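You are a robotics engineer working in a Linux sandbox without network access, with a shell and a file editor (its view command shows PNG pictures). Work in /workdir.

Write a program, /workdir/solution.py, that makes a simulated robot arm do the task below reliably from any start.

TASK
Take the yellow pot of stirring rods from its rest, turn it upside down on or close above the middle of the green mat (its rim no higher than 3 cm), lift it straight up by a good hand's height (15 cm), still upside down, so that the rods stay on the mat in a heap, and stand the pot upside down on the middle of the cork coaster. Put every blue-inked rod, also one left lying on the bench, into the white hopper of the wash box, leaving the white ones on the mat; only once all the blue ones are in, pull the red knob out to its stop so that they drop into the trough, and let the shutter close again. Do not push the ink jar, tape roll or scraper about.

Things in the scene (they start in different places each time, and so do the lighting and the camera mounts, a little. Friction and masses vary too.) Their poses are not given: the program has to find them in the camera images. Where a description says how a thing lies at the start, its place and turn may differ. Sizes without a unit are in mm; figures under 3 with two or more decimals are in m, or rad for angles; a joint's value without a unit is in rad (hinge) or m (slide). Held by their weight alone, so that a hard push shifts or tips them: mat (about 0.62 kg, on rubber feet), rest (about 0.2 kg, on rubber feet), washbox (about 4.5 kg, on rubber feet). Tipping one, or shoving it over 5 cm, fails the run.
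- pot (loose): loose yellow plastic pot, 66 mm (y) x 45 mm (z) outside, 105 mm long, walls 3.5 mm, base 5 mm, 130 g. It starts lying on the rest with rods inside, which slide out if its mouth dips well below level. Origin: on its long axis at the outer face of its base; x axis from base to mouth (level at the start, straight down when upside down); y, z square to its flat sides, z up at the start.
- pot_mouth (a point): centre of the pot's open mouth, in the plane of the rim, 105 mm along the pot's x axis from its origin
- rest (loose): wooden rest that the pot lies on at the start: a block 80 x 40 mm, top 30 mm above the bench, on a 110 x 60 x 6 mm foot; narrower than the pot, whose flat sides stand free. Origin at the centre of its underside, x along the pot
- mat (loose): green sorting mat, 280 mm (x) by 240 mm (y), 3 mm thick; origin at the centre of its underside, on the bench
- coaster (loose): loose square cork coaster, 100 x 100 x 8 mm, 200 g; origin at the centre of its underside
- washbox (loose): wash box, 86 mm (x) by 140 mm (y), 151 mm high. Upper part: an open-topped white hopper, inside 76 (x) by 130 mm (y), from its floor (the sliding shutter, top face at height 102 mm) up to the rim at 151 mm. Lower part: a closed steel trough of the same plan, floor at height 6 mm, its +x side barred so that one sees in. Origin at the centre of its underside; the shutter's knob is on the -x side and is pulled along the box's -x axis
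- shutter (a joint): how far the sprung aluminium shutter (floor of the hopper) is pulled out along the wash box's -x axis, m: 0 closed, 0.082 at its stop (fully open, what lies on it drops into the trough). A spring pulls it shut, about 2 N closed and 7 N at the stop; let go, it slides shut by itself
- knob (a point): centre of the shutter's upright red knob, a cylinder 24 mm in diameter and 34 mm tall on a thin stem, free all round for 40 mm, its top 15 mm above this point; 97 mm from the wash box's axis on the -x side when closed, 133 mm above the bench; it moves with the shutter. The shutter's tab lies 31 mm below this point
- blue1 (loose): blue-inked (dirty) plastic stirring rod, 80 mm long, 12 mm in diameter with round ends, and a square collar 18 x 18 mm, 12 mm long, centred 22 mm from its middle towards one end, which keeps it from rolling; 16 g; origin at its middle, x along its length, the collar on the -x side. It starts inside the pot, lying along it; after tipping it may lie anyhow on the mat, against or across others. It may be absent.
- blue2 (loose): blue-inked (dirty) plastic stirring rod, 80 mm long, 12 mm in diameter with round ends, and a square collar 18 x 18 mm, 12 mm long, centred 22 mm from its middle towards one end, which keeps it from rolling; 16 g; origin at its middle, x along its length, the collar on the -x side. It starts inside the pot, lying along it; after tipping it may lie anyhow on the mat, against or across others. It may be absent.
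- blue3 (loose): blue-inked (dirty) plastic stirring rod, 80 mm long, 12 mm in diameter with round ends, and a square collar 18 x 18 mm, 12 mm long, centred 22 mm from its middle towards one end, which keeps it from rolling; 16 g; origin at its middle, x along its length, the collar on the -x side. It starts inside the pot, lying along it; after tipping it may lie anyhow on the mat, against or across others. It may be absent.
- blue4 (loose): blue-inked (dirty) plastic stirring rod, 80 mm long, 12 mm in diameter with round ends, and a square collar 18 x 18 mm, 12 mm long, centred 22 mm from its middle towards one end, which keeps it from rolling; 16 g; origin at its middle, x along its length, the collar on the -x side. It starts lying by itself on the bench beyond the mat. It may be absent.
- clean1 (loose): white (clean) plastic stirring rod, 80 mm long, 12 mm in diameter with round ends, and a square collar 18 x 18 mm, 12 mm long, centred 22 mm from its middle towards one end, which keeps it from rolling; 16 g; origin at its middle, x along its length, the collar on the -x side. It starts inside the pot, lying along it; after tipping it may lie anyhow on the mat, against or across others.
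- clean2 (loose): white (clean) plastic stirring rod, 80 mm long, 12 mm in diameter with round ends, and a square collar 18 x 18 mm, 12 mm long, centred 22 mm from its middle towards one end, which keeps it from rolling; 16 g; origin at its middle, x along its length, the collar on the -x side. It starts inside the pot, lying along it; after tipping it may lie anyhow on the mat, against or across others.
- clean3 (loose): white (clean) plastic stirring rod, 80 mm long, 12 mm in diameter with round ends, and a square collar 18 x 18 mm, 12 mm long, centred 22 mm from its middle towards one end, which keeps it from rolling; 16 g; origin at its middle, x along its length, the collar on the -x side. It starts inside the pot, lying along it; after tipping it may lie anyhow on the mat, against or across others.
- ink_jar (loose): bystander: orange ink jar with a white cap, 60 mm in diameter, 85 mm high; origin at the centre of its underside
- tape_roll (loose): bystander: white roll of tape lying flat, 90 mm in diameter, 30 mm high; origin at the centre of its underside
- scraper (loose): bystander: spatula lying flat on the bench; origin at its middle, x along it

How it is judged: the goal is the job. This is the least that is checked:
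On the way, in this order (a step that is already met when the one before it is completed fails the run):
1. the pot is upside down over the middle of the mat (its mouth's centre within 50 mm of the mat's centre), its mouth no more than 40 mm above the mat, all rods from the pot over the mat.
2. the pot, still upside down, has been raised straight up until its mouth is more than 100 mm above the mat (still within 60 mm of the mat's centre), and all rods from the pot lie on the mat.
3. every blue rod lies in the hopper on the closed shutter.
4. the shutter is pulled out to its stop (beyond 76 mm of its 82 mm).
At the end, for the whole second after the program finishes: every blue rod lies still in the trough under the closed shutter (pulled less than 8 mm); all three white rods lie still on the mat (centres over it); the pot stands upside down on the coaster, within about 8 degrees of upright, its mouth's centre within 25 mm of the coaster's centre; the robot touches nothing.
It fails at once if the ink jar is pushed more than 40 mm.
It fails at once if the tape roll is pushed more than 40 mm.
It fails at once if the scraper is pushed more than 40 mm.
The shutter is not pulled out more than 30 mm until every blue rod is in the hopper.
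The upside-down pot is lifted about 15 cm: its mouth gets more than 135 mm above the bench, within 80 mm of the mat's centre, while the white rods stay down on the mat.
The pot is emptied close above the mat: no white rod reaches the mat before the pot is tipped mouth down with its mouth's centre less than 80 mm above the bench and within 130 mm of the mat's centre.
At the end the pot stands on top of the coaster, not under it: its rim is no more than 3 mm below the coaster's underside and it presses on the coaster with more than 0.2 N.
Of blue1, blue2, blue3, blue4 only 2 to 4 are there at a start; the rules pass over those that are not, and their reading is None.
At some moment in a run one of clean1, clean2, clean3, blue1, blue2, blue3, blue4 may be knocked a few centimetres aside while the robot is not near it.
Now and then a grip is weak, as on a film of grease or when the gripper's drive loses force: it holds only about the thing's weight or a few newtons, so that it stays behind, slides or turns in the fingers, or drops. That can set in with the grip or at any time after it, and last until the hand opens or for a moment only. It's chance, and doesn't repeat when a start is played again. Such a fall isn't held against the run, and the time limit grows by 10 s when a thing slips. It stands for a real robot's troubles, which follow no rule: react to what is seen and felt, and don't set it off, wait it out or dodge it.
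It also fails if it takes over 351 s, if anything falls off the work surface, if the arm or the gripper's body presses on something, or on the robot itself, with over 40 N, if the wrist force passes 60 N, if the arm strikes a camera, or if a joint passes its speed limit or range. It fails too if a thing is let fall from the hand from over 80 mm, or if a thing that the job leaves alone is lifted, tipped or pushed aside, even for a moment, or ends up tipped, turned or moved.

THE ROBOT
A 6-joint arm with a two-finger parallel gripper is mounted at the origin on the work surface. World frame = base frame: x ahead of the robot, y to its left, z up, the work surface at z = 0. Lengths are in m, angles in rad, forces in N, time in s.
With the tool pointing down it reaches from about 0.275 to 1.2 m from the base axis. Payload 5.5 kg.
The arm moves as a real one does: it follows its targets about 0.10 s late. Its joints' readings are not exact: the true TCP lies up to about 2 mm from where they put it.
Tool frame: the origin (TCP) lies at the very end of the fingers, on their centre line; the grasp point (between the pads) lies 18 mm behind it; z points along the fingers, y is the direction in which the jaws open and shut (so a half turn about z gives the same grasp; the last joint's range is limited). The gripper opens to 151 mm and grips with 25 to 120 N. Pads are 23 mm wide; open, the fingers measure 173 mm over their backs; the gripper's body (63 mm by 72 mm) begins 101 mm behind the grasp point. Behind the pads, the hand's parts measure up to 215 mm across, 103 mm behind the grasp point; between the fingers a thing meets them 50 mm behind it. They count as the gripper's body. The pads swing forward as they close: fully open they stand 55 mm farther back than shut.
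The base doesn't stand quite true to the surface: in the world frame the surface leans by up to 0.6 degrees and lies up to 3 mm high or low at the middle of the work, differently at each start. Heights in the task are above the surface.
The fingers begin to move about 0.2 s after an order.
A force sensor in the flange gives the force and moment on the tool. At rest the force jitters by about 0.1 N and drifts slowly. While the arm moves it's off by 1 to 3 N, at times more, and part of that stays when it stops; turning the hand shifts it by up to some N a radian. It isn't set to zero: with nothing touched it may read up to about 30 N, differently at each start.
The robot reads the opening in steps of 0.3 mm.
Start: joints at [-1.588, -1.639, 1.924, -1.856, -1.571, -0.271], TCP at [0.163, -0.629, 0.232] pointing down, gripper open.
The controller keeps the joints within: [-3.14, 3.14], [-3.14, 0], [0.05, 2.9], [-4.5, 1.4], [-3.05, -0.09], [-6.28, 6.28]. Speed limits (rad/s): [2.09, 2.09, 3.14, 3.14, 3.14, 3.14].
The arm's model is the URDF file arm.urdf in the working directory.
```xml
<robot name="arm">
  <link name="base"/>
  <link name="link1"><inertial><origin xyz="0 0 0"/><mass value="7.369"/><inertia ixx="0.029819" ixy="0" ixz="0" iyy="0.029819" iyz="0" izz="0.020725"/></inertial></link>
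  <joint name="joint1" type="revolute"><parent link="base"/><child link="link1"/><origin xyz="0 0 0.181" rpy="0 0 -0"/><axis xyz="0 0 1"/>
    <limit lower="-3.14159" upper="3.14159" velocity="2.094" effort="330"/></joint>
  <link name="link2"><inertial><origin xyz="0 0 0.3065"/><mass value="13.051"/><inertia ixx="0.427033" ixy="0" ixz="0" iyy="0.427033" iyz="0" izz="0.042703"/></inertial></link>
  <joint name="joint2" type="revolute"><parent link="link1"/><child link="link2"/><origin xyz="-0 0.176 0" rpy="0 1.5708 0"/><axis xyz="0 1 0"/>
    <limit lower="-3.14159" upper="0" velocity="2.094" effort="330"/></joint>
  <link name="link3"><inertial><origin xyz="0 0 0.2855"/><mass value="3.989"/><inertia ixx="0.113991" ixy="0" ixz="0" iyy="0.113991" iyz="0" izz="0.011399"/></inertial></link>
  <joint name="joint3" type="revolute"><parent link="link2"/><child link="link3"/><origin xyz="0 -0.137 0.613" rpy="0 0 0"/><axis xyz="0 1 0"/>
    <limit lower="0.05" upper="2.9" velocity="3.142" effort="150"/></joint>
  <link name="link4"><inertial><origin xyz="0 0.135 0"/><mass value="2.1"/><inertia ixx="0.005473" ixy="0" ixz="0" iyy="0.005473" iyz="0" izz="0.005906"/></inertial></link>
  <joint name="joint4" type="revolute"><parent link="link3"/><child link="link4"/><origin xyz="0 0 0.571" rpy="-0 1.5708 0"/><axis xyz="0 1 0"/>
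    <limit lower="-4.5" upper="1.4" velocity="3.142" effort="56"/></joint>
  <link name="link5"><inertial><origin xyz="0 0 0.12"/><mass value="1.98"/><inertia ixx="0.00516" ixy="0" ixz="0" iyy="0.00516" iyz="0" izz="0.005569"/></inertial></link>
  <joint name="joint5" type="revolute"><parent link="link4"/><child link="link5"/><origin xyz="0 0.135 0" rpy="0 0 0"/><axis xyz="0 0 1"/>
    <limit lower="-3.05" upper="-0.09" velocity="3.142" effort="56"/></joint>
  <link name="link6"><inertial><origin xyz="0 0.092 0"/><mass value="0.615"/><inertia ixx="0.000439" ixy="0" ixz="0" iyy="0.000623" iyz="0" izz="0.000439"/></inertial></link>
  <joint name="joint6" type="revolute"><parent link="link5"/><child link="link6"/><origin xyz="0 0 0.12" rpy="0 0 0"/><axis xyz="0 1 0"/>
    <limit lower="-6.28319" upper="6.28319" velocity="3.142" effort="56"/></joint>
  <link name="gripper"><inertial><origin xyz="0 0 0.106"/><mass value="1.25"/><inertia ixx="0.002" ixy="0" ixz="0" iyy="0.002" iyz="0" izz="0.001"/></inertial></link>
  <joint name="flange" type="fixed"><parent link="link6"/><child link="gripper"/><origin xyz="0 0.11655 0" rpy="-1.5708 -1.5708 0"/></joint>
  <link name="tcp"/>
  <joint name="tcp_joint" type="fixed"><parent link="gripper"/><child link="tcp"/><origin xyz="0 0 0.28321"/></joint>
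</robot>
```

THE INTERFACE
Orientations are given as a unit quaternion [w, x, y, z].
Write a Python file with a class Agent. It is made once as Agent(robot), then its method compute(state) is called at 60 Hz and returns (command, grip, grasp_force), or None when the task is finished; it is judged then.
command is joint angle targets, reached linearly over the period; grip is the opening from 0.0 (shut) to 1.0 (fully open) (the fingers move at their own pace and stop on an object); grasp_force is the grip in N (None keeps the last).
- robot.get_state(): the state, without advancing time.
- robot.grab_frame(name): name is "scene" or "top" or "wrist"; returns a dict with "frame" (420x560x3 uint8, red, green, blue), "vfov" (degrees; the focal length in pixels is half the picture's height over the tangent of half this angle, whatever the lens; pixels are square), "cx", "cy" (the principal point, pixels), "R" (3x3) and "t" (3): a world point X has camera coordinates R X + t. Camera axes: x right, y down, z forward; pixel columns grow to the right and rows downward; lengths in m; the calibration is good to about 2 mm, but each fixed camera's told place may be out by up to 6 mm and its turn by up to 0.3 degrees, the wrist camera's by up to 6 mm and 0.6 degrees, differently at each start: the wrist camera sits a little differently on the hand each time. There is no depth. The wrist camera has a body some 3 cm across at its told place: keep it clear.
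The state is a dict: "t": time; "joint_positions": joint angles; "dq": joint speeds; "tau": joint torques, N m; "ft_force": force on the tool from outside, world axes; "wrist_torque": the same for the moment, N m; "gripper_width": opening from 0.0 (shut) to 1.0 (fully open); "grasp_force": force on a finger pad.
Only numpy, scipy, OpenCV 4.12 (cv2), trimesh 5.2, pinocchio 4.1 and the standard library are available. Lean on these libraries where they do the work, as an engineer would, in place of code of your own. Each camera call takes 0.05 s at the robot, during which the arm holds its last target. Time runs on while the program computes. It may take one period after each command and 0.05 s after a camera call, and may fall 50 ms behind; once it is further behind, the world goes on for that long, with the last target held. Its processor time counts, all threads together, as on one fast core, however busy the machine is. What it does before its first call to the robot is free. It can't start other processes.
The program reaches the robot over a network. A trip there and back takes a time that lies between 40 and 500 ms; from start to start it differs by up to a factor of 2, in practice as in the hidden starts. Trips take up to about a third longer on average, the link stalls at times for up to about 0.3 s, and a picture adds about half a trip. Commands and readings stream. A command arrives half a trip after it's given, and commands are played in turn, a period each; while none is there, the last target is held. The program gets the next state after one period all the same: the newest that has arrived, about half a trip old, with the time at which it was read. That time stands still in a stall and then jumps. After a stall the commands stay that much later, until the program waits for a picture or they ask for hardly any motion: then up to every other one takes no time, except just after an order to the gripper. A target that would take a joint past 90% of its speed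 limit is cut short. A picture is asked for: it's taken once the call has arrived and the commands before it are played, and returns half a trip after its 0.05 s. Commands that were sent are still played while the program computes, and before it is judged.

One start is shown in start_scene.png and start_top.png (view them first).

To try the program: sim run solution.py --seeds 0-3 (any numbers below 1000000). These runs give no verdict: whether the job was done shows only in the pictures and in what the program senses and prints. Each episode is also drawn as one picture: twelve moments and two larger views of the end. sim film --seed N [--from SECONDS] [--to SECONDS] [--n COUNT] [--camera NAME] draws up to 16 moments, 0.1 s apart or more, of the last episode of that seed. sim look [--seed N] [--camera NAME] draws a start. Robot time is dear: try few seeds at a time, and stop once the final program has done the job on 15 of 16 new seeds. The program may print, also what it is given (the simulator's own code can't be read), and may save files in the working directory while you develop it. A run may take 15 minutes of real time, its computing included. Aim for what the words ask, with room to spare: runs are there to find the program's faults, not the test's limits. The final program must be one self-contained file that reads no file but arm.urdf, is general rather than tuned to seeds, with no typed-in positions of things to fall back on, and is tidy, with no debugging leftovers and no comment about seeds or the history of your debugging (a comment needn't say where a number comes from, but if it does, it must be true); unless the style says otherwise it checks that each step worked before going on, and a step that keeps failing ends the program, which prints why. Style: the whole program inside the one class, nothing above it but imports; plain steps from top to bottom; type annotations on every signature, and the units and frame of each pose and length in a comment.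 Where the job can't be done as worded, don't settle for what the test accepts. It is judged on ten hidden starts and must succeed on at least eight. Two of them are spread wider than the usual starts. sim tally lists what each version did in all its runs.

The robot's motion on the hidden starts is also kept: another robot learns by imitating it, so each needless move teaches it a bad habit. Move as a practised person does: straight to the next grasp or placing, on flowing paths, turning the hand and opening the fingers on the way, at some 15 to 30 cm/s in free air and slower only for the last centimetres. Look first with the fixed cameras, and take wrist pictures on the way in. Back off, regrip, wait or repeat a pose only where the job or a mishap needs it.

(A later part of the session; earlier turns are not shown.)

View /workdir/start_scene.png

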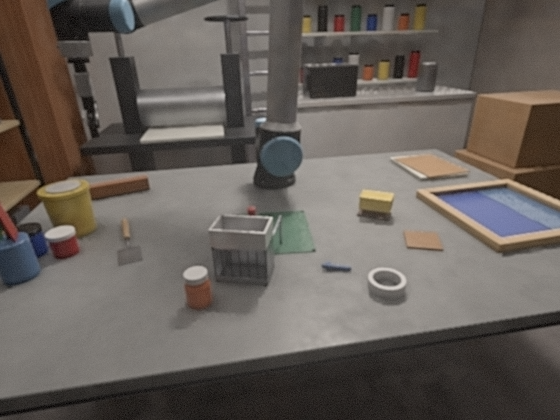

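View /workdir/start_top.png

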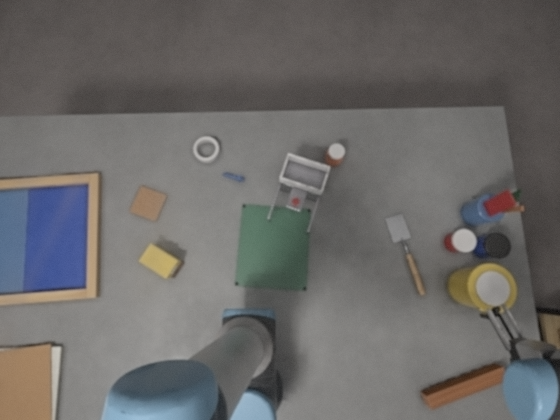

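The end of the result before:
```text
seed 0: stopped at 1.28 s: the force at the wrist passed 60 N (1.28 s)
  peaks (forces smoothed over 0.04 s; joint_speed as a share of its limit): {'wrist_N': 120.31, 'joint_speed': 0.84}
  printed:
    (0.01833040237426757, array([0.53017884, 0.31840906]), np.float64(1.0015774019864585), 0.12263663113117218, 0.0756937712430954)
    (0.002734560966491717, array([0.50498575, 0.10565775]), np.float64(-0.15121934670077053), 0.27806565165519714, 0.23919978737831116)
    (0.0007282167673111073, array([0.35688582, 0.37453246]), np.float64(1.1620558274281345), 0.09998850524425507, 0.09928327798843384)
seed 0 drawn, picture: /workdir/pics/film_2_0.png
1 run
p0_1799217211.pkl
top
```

```bash
cd /workdir; sim film --seed 0 --from 0.5 --to 1.3 --n 8 --camera scene
```

View /workdir/pics/film_2_0.png

```text
picture: /workdir/pics/part_0_0.png
```

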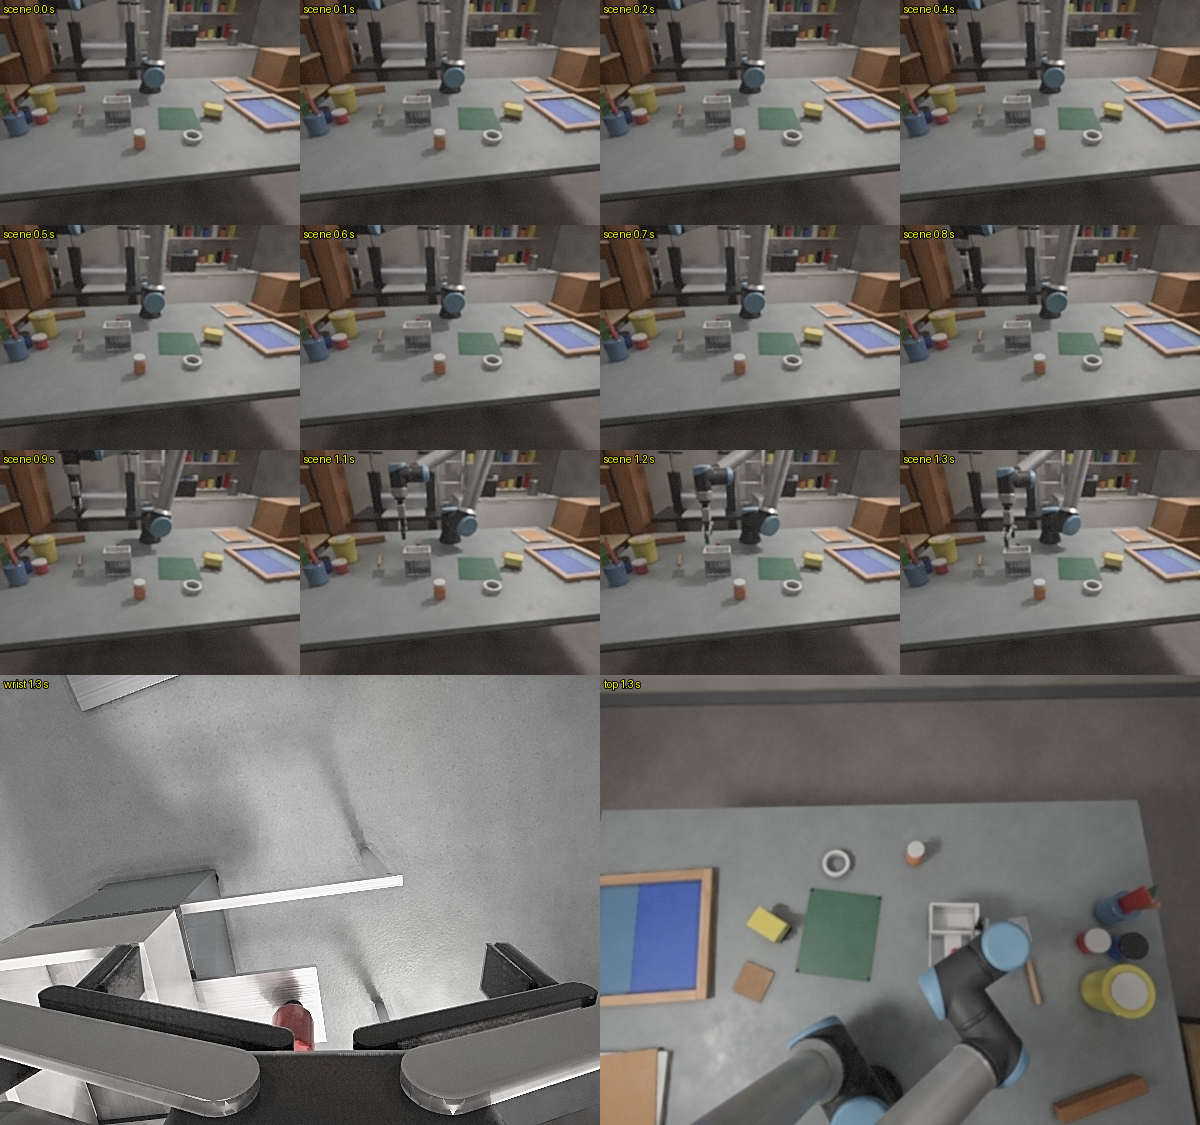

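```bash
cd /workdir; sed -i 's/J=pin.computeFrameJacobian(s.m,s.d,q,s.f); e=pin.log6(pin.updateFramePlacement(s.m,s.d,s.f).actInv(T)).vector/J=pin.computeFrameJacobian(s.m,s.d,q,s.f); pin.framesForwardKinematics(s.m,s.d,q); e=pin.log6(s.d.oMf[s.f].actInv(T)).vector/' dev/probe1.py
cat > dev/mock.py <<'E'
from k import *
import probe1
D=pickle.load(open(glob.glob('data/p0*')[0],'rb'))
class R:
    def grab_frame(s,n): return dict(D[n])
    def get_state(s): return D['st']
a=probe1.Agent(R()); Q=[]
a.st=D['st']
for _ in a.g: Q.append(a.q)
Q=np.array(Q); print(len(Q)/60,Q.min(0),Q.max(0),np.abs(np.diff(Q,axis=0)).max(0)*60)
E
python dev/mock.py
```

```text
(0.017917297482490532, array([0.5302, 0.3182]), np.float64(0.9972879815767226), 0.12221194058656693, 0.07570535689592361)
(0.001851905584335345, array([0.505 , 0.1055]), np.float64(-0.1535661242533486), 0.27817603945732117, 0.2399720549583435)
(0.0009130731225013844, array([0.3569, 0.3744]), np.float64(1.1599790944100912), 0.09998395293951035, 0.09910297393798828)
touch 0.0 [ 0.3447  0.359   0.0449  0.9    -1.1345]
touch 0.0 [ 0.405   0.1855 -0.012   1.5     0.    ]
touch 0.0 [ 0.405   0.1855 -0.012   1.5     0.    ]
57.266666666666666 [-1.588  -2.096   1.1507 -2.6652 -2.1396 -0.271 ] [ 0.6618 -0.9181  2.657  -0.8819 -1.1345  4.5036] [1.1338 0.833  0.7685 1.0464 1.0735 1.9792]
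```

```bash
cd /workdir; rm -f data/p1*; sim run dev/probe1.py --seeds 0; ls data
```

```text
seed 0: stopped at 44.93 s: the force at the wrist passed 60 N (44.93 s)
  peaks (forces smoothed over 0.04 s; joint_speed as a share of its limit): {'wrist_N': 60.08, 'joint_speed': 0.63}
  printed:
    (0.01833040237426757, array([0.53017884, 0.31840906]), np.float64(1.0015774019864585), 0.12263663113117218, 0.0756937712430954)
    (0.002734560966491717, array([0.50498575, 0.10565775]), np.float64(-0.15121934670077053), 0.27806565165519714, 0.23919978737831116)
    (0.0007282167673111073, array([0.35688582, 0.37453246]), np.float64(1.1620558274281345), 0.09998850524425507, 0.09928327798843384)
    touch 21.225 [ 0.3446664   0.35913406  0.05626788  0.9        -1.13446401]
    touch 41.975 [0.40498575 0.18565775 0.0055     1.5        0.        ]
    touch 44.7667 [0.40498575 0.18565775 0.003      1.5        0.        ]
seed 0 drawn, picture: /workdir/pics/film_3_0.png
1 run
p0_1799217211.pkl
top
```

View /workdir/pics/film_3_0.png

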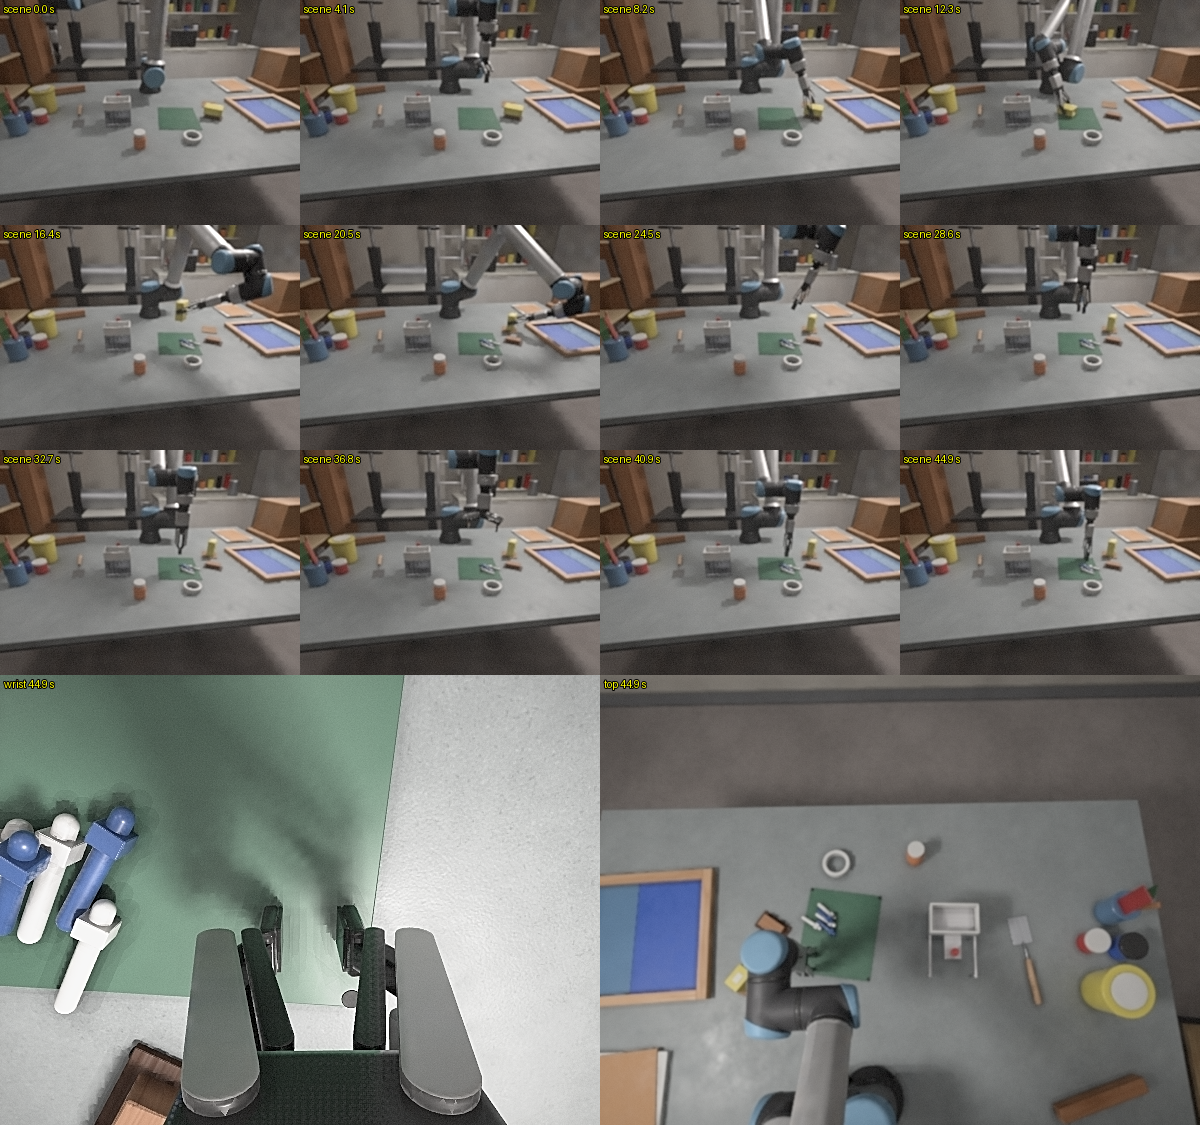

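```bash
cd /workdir; sim film --seed 0 --from 12.6 --to 16.4 --n 16 --camera wrist;  sim film --seed 0 --from 12.6 --to 16.4 --n 16 --camera scene
```

```text
picture: /workdir/pics/part_1_0.png
picture: /workdir/pics/part_2_0.png
```

View /workdir/pics/part_1_0.png

View /workdir/pics/part_2_0.png

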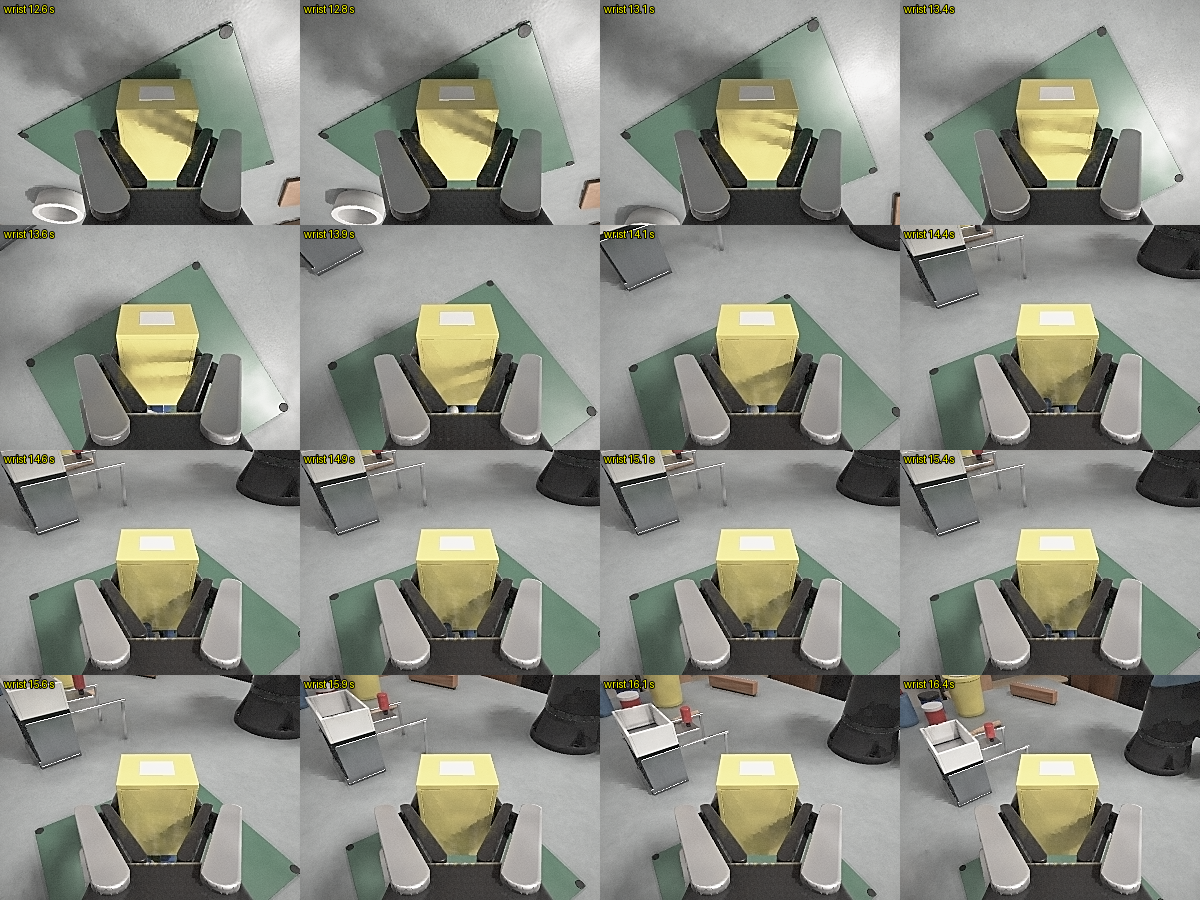

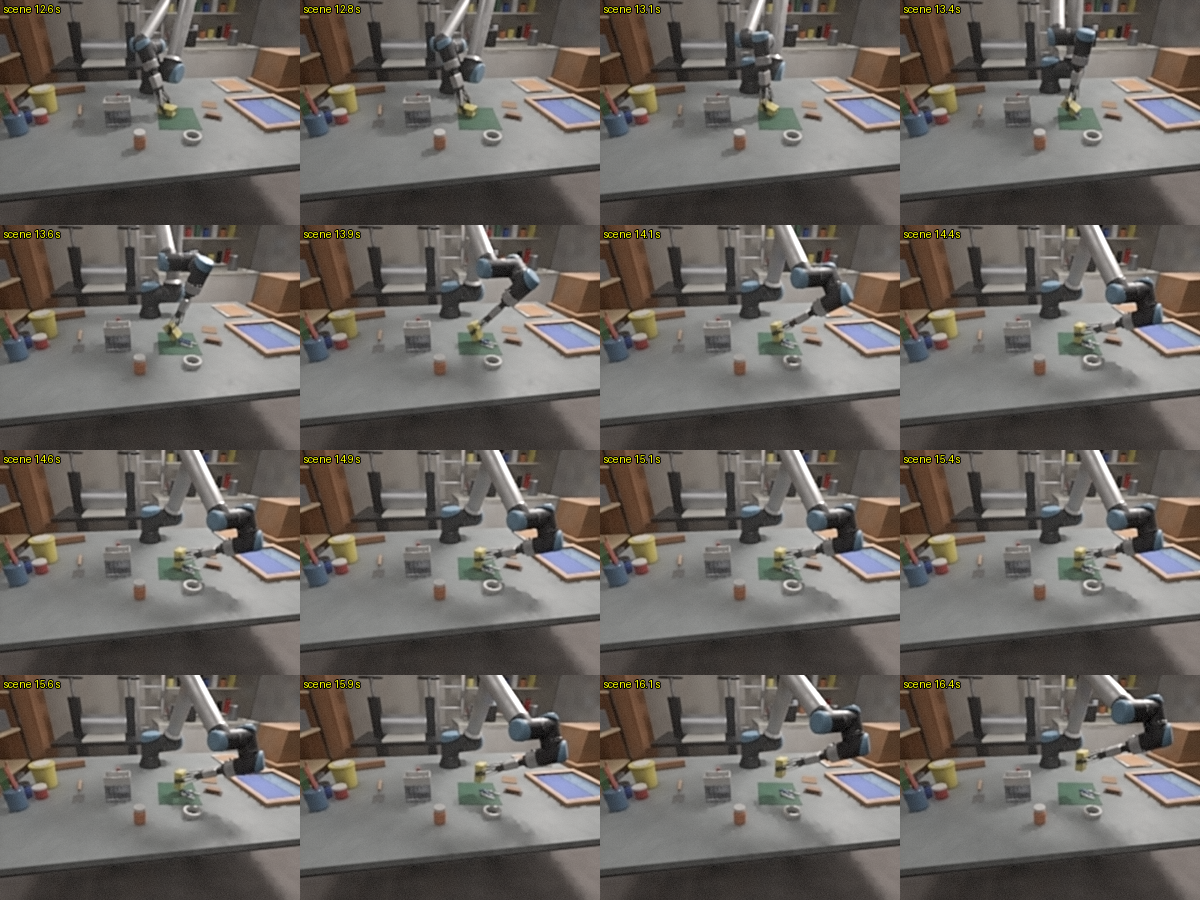

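```bash
cd /workdir; python - <<'E'
s=open('dev/probe1.py').read()
s=s.replace("s.g=s.run();","s.out=open(f'data/p1_{time.time():.0f}.pkl','wb'); s.g=s.run();")
s=s.replace("pickle.dump({'log':s.log,'fr':s.fr},open(f'data/p1_{time.time():.0f}.pkl','wb')); return None","return None")
s=s.replace("s.log.append((st,s.q.copy(),s.grip));","pickle.dump(('s',st,s.q.copy(),s.grip,s.p.copy()),s.out); s.out.flush();")
s=s.replace("s.fr.append(f)","s.fr.append(f); pickle.dump(('f',f),s.out)")
s=s.replace("yw=.9; h=np.array([np.cos(yw),np.sin(yw),0]); lip=np.r_[mat,.018]-.0225*h","yw=.7; h=np.array([np.cos(yw),np.sin(yw),0]); lip=np.r_[mat,.013]-.055*h")
s=s.replace("[hand(lip,yw,b) for b in np.linspace(0,np.pi/2,10)],w=1.0)","[hand(lip+.03*h*np.clip((b-.5)/1.07,0,1)+[0,0,.012*np.clip((b-1.)/.57,0,1)],yw,b) for b in np.linspace(0,np.pi/2,10)],w=1.7,win=19)")
s=s.replace("s.force=50","s.force=35").replace("v=.01,thr=4","v=.003,thr=2.5")
s=s.replace("bx=s.back(s.fr[2],np.array([[333.,258]]),.14)[0]","bx=s.back(s.fr[2],np.array([[358.,244]]),.14)[0]")
open('dev/probe1.py','w').write(s)
E
python dev/mock.py; rm data/p1*; sim run dev/probe1.py --seeds 1; ls data
```

```text
(0.017917297482490532, array([0.5302, 0.3182]), np.float64(0.9972879815767226), 0.12221194058656693, 0.07570535689592361)
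(0.001851905584335345, array([0.505 , 0.1055]), np.float64(-0.1535661242533486), 0.27817603945732117, 0.2399720549583435)
(0.0009130731225013844, array([0.3569, 0.3744]), np.float64(1.1599790944100912), 0.09998395293951035, 0.09910297393798828)
touch 0.0 [ 0.3419  0.3618  0.0449  0.7    -1.1345]
touch 0.0 [ 0.405   0.1855 -0.012   1.5     0.    ]
touch 0.0 [ 0.405   0.1855 -0.012   1.5     0.    ]
73.78333333333333 [-1.588  -2.2545  1.1507 -2.6652 -2.0473 -0.271 ] [ 0.5727 -0.9178  2.7492 -0.8725 -1.1346  4.5036] [2.1169 1.3326 1.2434 1.7892 1.7779 2.0598]
seed 1: ran (66.71 s)
  peaks (forces smoothed over 0.04 s; joint_speed as a share of its limit): {'wrist_N': 20.89, 'joint_speed': 0.73}
  printed:
    (0.027002393901348107, array([0.50288057, 0.29934829]), np.float64(0.7761717749589234), 0.1283746212720871, 0.07862777262926102)
    (0.005054120421409625, array([ 0.58069092, -0.06764546]), np.float64(0.13134390916939997), 0.27681633830070496, 0.23812954127788544)
    (0.009544070065021504, array([0.37053853, 0.36383516]), np.float64(0.05182770723381558), 0.10624603182077408, 0.10329803824424744)
    touch 22.4917 [ 0.3555035   0.35117132  0.06558454  0.7        -1.13446401]
    touch 46.1417 [0.48069092 0.01235454 0.003      1.5        0.        ]
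    touch 51.4917 [0.48069092 0.01235454 0.00165    1.5        0.        ]
seed 1 drawn, picture: /workdir/pics/film_4_1.png
1 run
p0_1799217211.pkl
p1_1799217878.pkl
top
```

```bash
cd /workdir; cat >> dev/k.py <<'E'
def load(fn):
    S=[];F=[]
    with open(fn,'rb') as f:
        try:
            while True:
                r=pickle.load(f)
                (S.append(r[1:]) if r[0]=='s' else F.append(r[1]))
        except Exception: pass
    return S,F
def sheet(ims,n=3,out='m.png',rgb=True):
    ims=list(ims)
    while len(ims)%n: ims.append(ims[0]*0)
    im=np.vstack([np.hstack(ims[i:i+n]) for i in range(0,len(ims),n)])
    cv2.imwrite(out,im[:,:,::-1] if rgb else im)
E
cat > dev/a.py <<'E'
from k import *
S,F=load(glob.glob('data/p1*')[0])
for i,f in enumerate(F):
    print(i,f['tag'],f['name'],f['st']['t'],round(f['st']['gripper_width']*151,2),f['p'],end=' ')
    if f['name']=='wrist':
        C=np.eye(4);C[:3,:3]=f['R'].T;C[:3,3]=-f['R'].T@f['t']
        X=np.linalg.inv(fk(f['q']))@C;Y=np.linalg.inv(fk(f['st']['joint_positions']))@C; print(X[:3,3]*1e3,X[:3,2],Y[:3,3]*1e3,end='')
    print()
W=[f['frame'] for f in F if f['name']=='wrist']
sheet(W[:9]);sheet(W[9:],out='m2.png'); sheet([cv2.resize(f['frame'][:300,80:400],None,fx=2.5,fy=2.5) for f in F if f['tag']=='hand'],2,'m3.png')
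E
python dev/a.py
```

View /workdir/m.png

View /workdir/m2.png

View /workdir/m3.png

```text
0 start scene 0.1417 151.08 [ 0.1632 -0.6292  0.232   1.8246  0.    ] 
1 start wrist 0.325 151.08 [ 0.1632 -0.6292  0.232   1.8246  0.    ] [  80.4025   -3.7354 -223.0448] [-0.3023  0.0007  0.9532] [  80.4117   -3.7302 -223.0457]
2 start top 0.4917 151.08 [ 0.1632 -0.6292  0.232   1.8246  0.    ] 
3 mat0 wrist 3.9917 151.08 [ 0.5807 -0.0676  0.2     1.5708  0.    ] [  80.3893   -3.7453 -223.033 ] [-0.3023  0.0007  0.9532] [  80.396    -3.7387 -223.024 ]
4 pot wrist 6.2167 105.8 [0.4685 0.2656 0.1416 0.7762 0.4363] [  80.4037   -3.7227 -223.0366] [-0.3023  0.0007  0.9532] [  80.4067   -3.7258 -223.0269]
5 pot scene 6.4167 105.8 [0.4685 0.2656 0.1416 0.7762 0.4363] 
6 potopen wrist 8.2917 105.8 [0.5047 0.3011 0.0328 0.7762 0.4363] [  80.4162   -3.7319 -223.0212] [-0.3023  0.0007  0.9532] [  80.4131   -3.7229 -223.0288]
7 potheld wrist 9.975 65.36 [0.5047 0.3011 0.0328 0.7762 0.4363] [  80.1422   -3.8847 -223.1803] [-0.3029  0.0004  0.953 ] [  80.4016   -3.7397 -223.0431]
8 potheld scene 10.1583 65.36 [0.5047 0.3011 0.0328 0.7762 0.4363] 
9 prepour wrist 13.3833 65.36 [ 0.5004 -0.1352  0.0158  0.7     0.4363] [  80.5005   -3.57   -222.8745] [-0.3022  0.001   0.9532] [  80.4151   -3.7308 -223.0253]
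10 prepour scene 13.5583 65.36 [ 0.5004 -0.1352  0.0158  0.7     0.4363] 
11 poured wrist 15.3167 65.36 [ 0.5637 -0.0819  0.0749  0.7    -1.1345] [  80.3733   -3.7515 -223.0332] [-0.3023  0.0007  0.9532] [  80.4193   -3.7646 -223.0581]
12 poured scene 15.5 65.36 [ 0.5637 -0.0819  0.0749  0.7    -1.1345] 
13 lifted wrist 17.3333 65.36 [ 0.5637 -0.0819  0.2199  0.7    -1.1345] [  80.3501   -3.7199 -223.0093] [-0.3024  0.0007  0.9532] [  80.4371   -3.7336 -223.0478]
14 lifted scene 17.5167 65.36 [ 0.5637 -0.0819  0.2199  0.7    -1.1345] 
15 lifted top 17.7 65.36 [ 0.5637 -0.0819  0.2199  0.7    -1.1345] 
16 coaster wrist 20.5667 65.36 [ 0.3555  0.3512  0.0699  0.7    -1.1345] [  81.116    -3.7302 -223.1781] [-0.3014  0.0008  0.9535] [  81.2232   -3.7331 -223.2959]
17 coaster scene 20.7333 65.36 [ 0.3555  0.3512  0.0699  0.7    -1.1345] 
18 heap wrist 27.1083 105.8 [ 0.5807 -0.0676  0.2     0.7     0.    ] [  80.4103   -3.7393 -223.0404] [-0.3023  0.0007  0.9532] [  80.3989   -3.7343 -223.0461]
19 heap top 27.3 105.8 [ 0.5807 -0.0676  0.2     0.7     0.    ] 
20 heap scene 27.4833 105.8 [ 0.5807 -0.0676  0.2     0.7     0.    ] 
21 heap wrist 29.125 60.28 [ 0.5807 -0.0676  0.2     0.      0.    ] [  80.4051   -3.7362 -223.0399] [-0.3023  0.0007  0.9532] [  80.4134   -3.7331 -223.0379]
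22 heap wrist 31.3667 30.27 [ 0.5807 -0.0676  0.2    -1.5     0.    ] [  80.405    -3.7363 -223.0401] [-0.3023  0.0007  0.9532] [  80.4008   -3.7311 -223.0376]
23 heap wrist 32.8833 15.01 [ 0.5807 -0.0676  0.1    -1.5     0.    ] [  80.4048   -3.7358 -223.0397] [-0.3023  0.0007  0.9532] [  80.4118   -3.7348 -223.0403]
24 heap wrist 35.1167 0.0 [ 0.5807 -0.0676  0.1     0.      0.    ] [  80.4048   -3.7362 -223.0399] [-0.3023  0.0007  0.9532] [  80.3976   -3.734  -223.0492]
25 heap wrist 37.3417 37.64 [ 0.5807 -0.0676  0.1     1.5     0.    ] [  80.4051   -3.7364 -223.0407] [-0.3023  0.0007  0.9532] [  80.4033   -3.7322 -223.0319]
26 heap wrist 39.4417 151.08 [ 0.5807 -0.0676  0.2     2.8     0.    ] [  80.4048   -3.7361 -223.0412] [-0.3023  0.0007  0.9532] [  80.4006   -3.7426 -223.0386]
27 heap wrist 41.525 151.08 [ 0.5807 -0.0676  0.2     1.5    -0.5   ] [  80.403    -3.7379 -223.0388] [-0.3023  0.0007  0.9532] [  80.3977   -3.7397 -223.0341]
28 touch wrist 46.4333 0.0 [0.4807 0.0124 0.003  1.5    0.    ] [  80.4196   -3.8989 -223.4807] [-0.3022  0.0004  0.9532] [  80.4023   -3.7273 -223.034 ]
29 touch wrist 51.775 30.27 [0.4807 0.0124 0.0017 1.5    0.    ] [  80.4207   -3.8915 -223.458 ] [-0.3022  0.0004  0.9532] [  80.4041   -3.726  -223.0368]
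30 box wrist 55.225 30.27 [ 0.5427 -0.3169  0.23    1.57    0.    ] [  80.418    -3.7341 -223.0309] [-0.3023  0.0007  0.9532] [  80.406    -3.7453 -223.0393]
31 box wrist 56.5333 30.27 [ 0.4527 -0.3169  0.2     1.57    0.    ] [  80.4073   -3.7255 -223.0473] [-0.3023  0.0006  0.9532] [  80.4032   -3.733  -223.0433]
32 hand scene 60.8 30.27 [ 1.   -0.15  0.25  0.    0.  ] 
33 hand scene 62.2 67.91 [ 1.   -0.15  0.25  0.    0.  ] 
34 hand scene 63.5917 151.08 [ 1.   -0.15  0.25  0.    0.  ] 
35 hand scene 65.3667 30.27 [ 1.   -0.15  0.25  1.57  0.  ]
```

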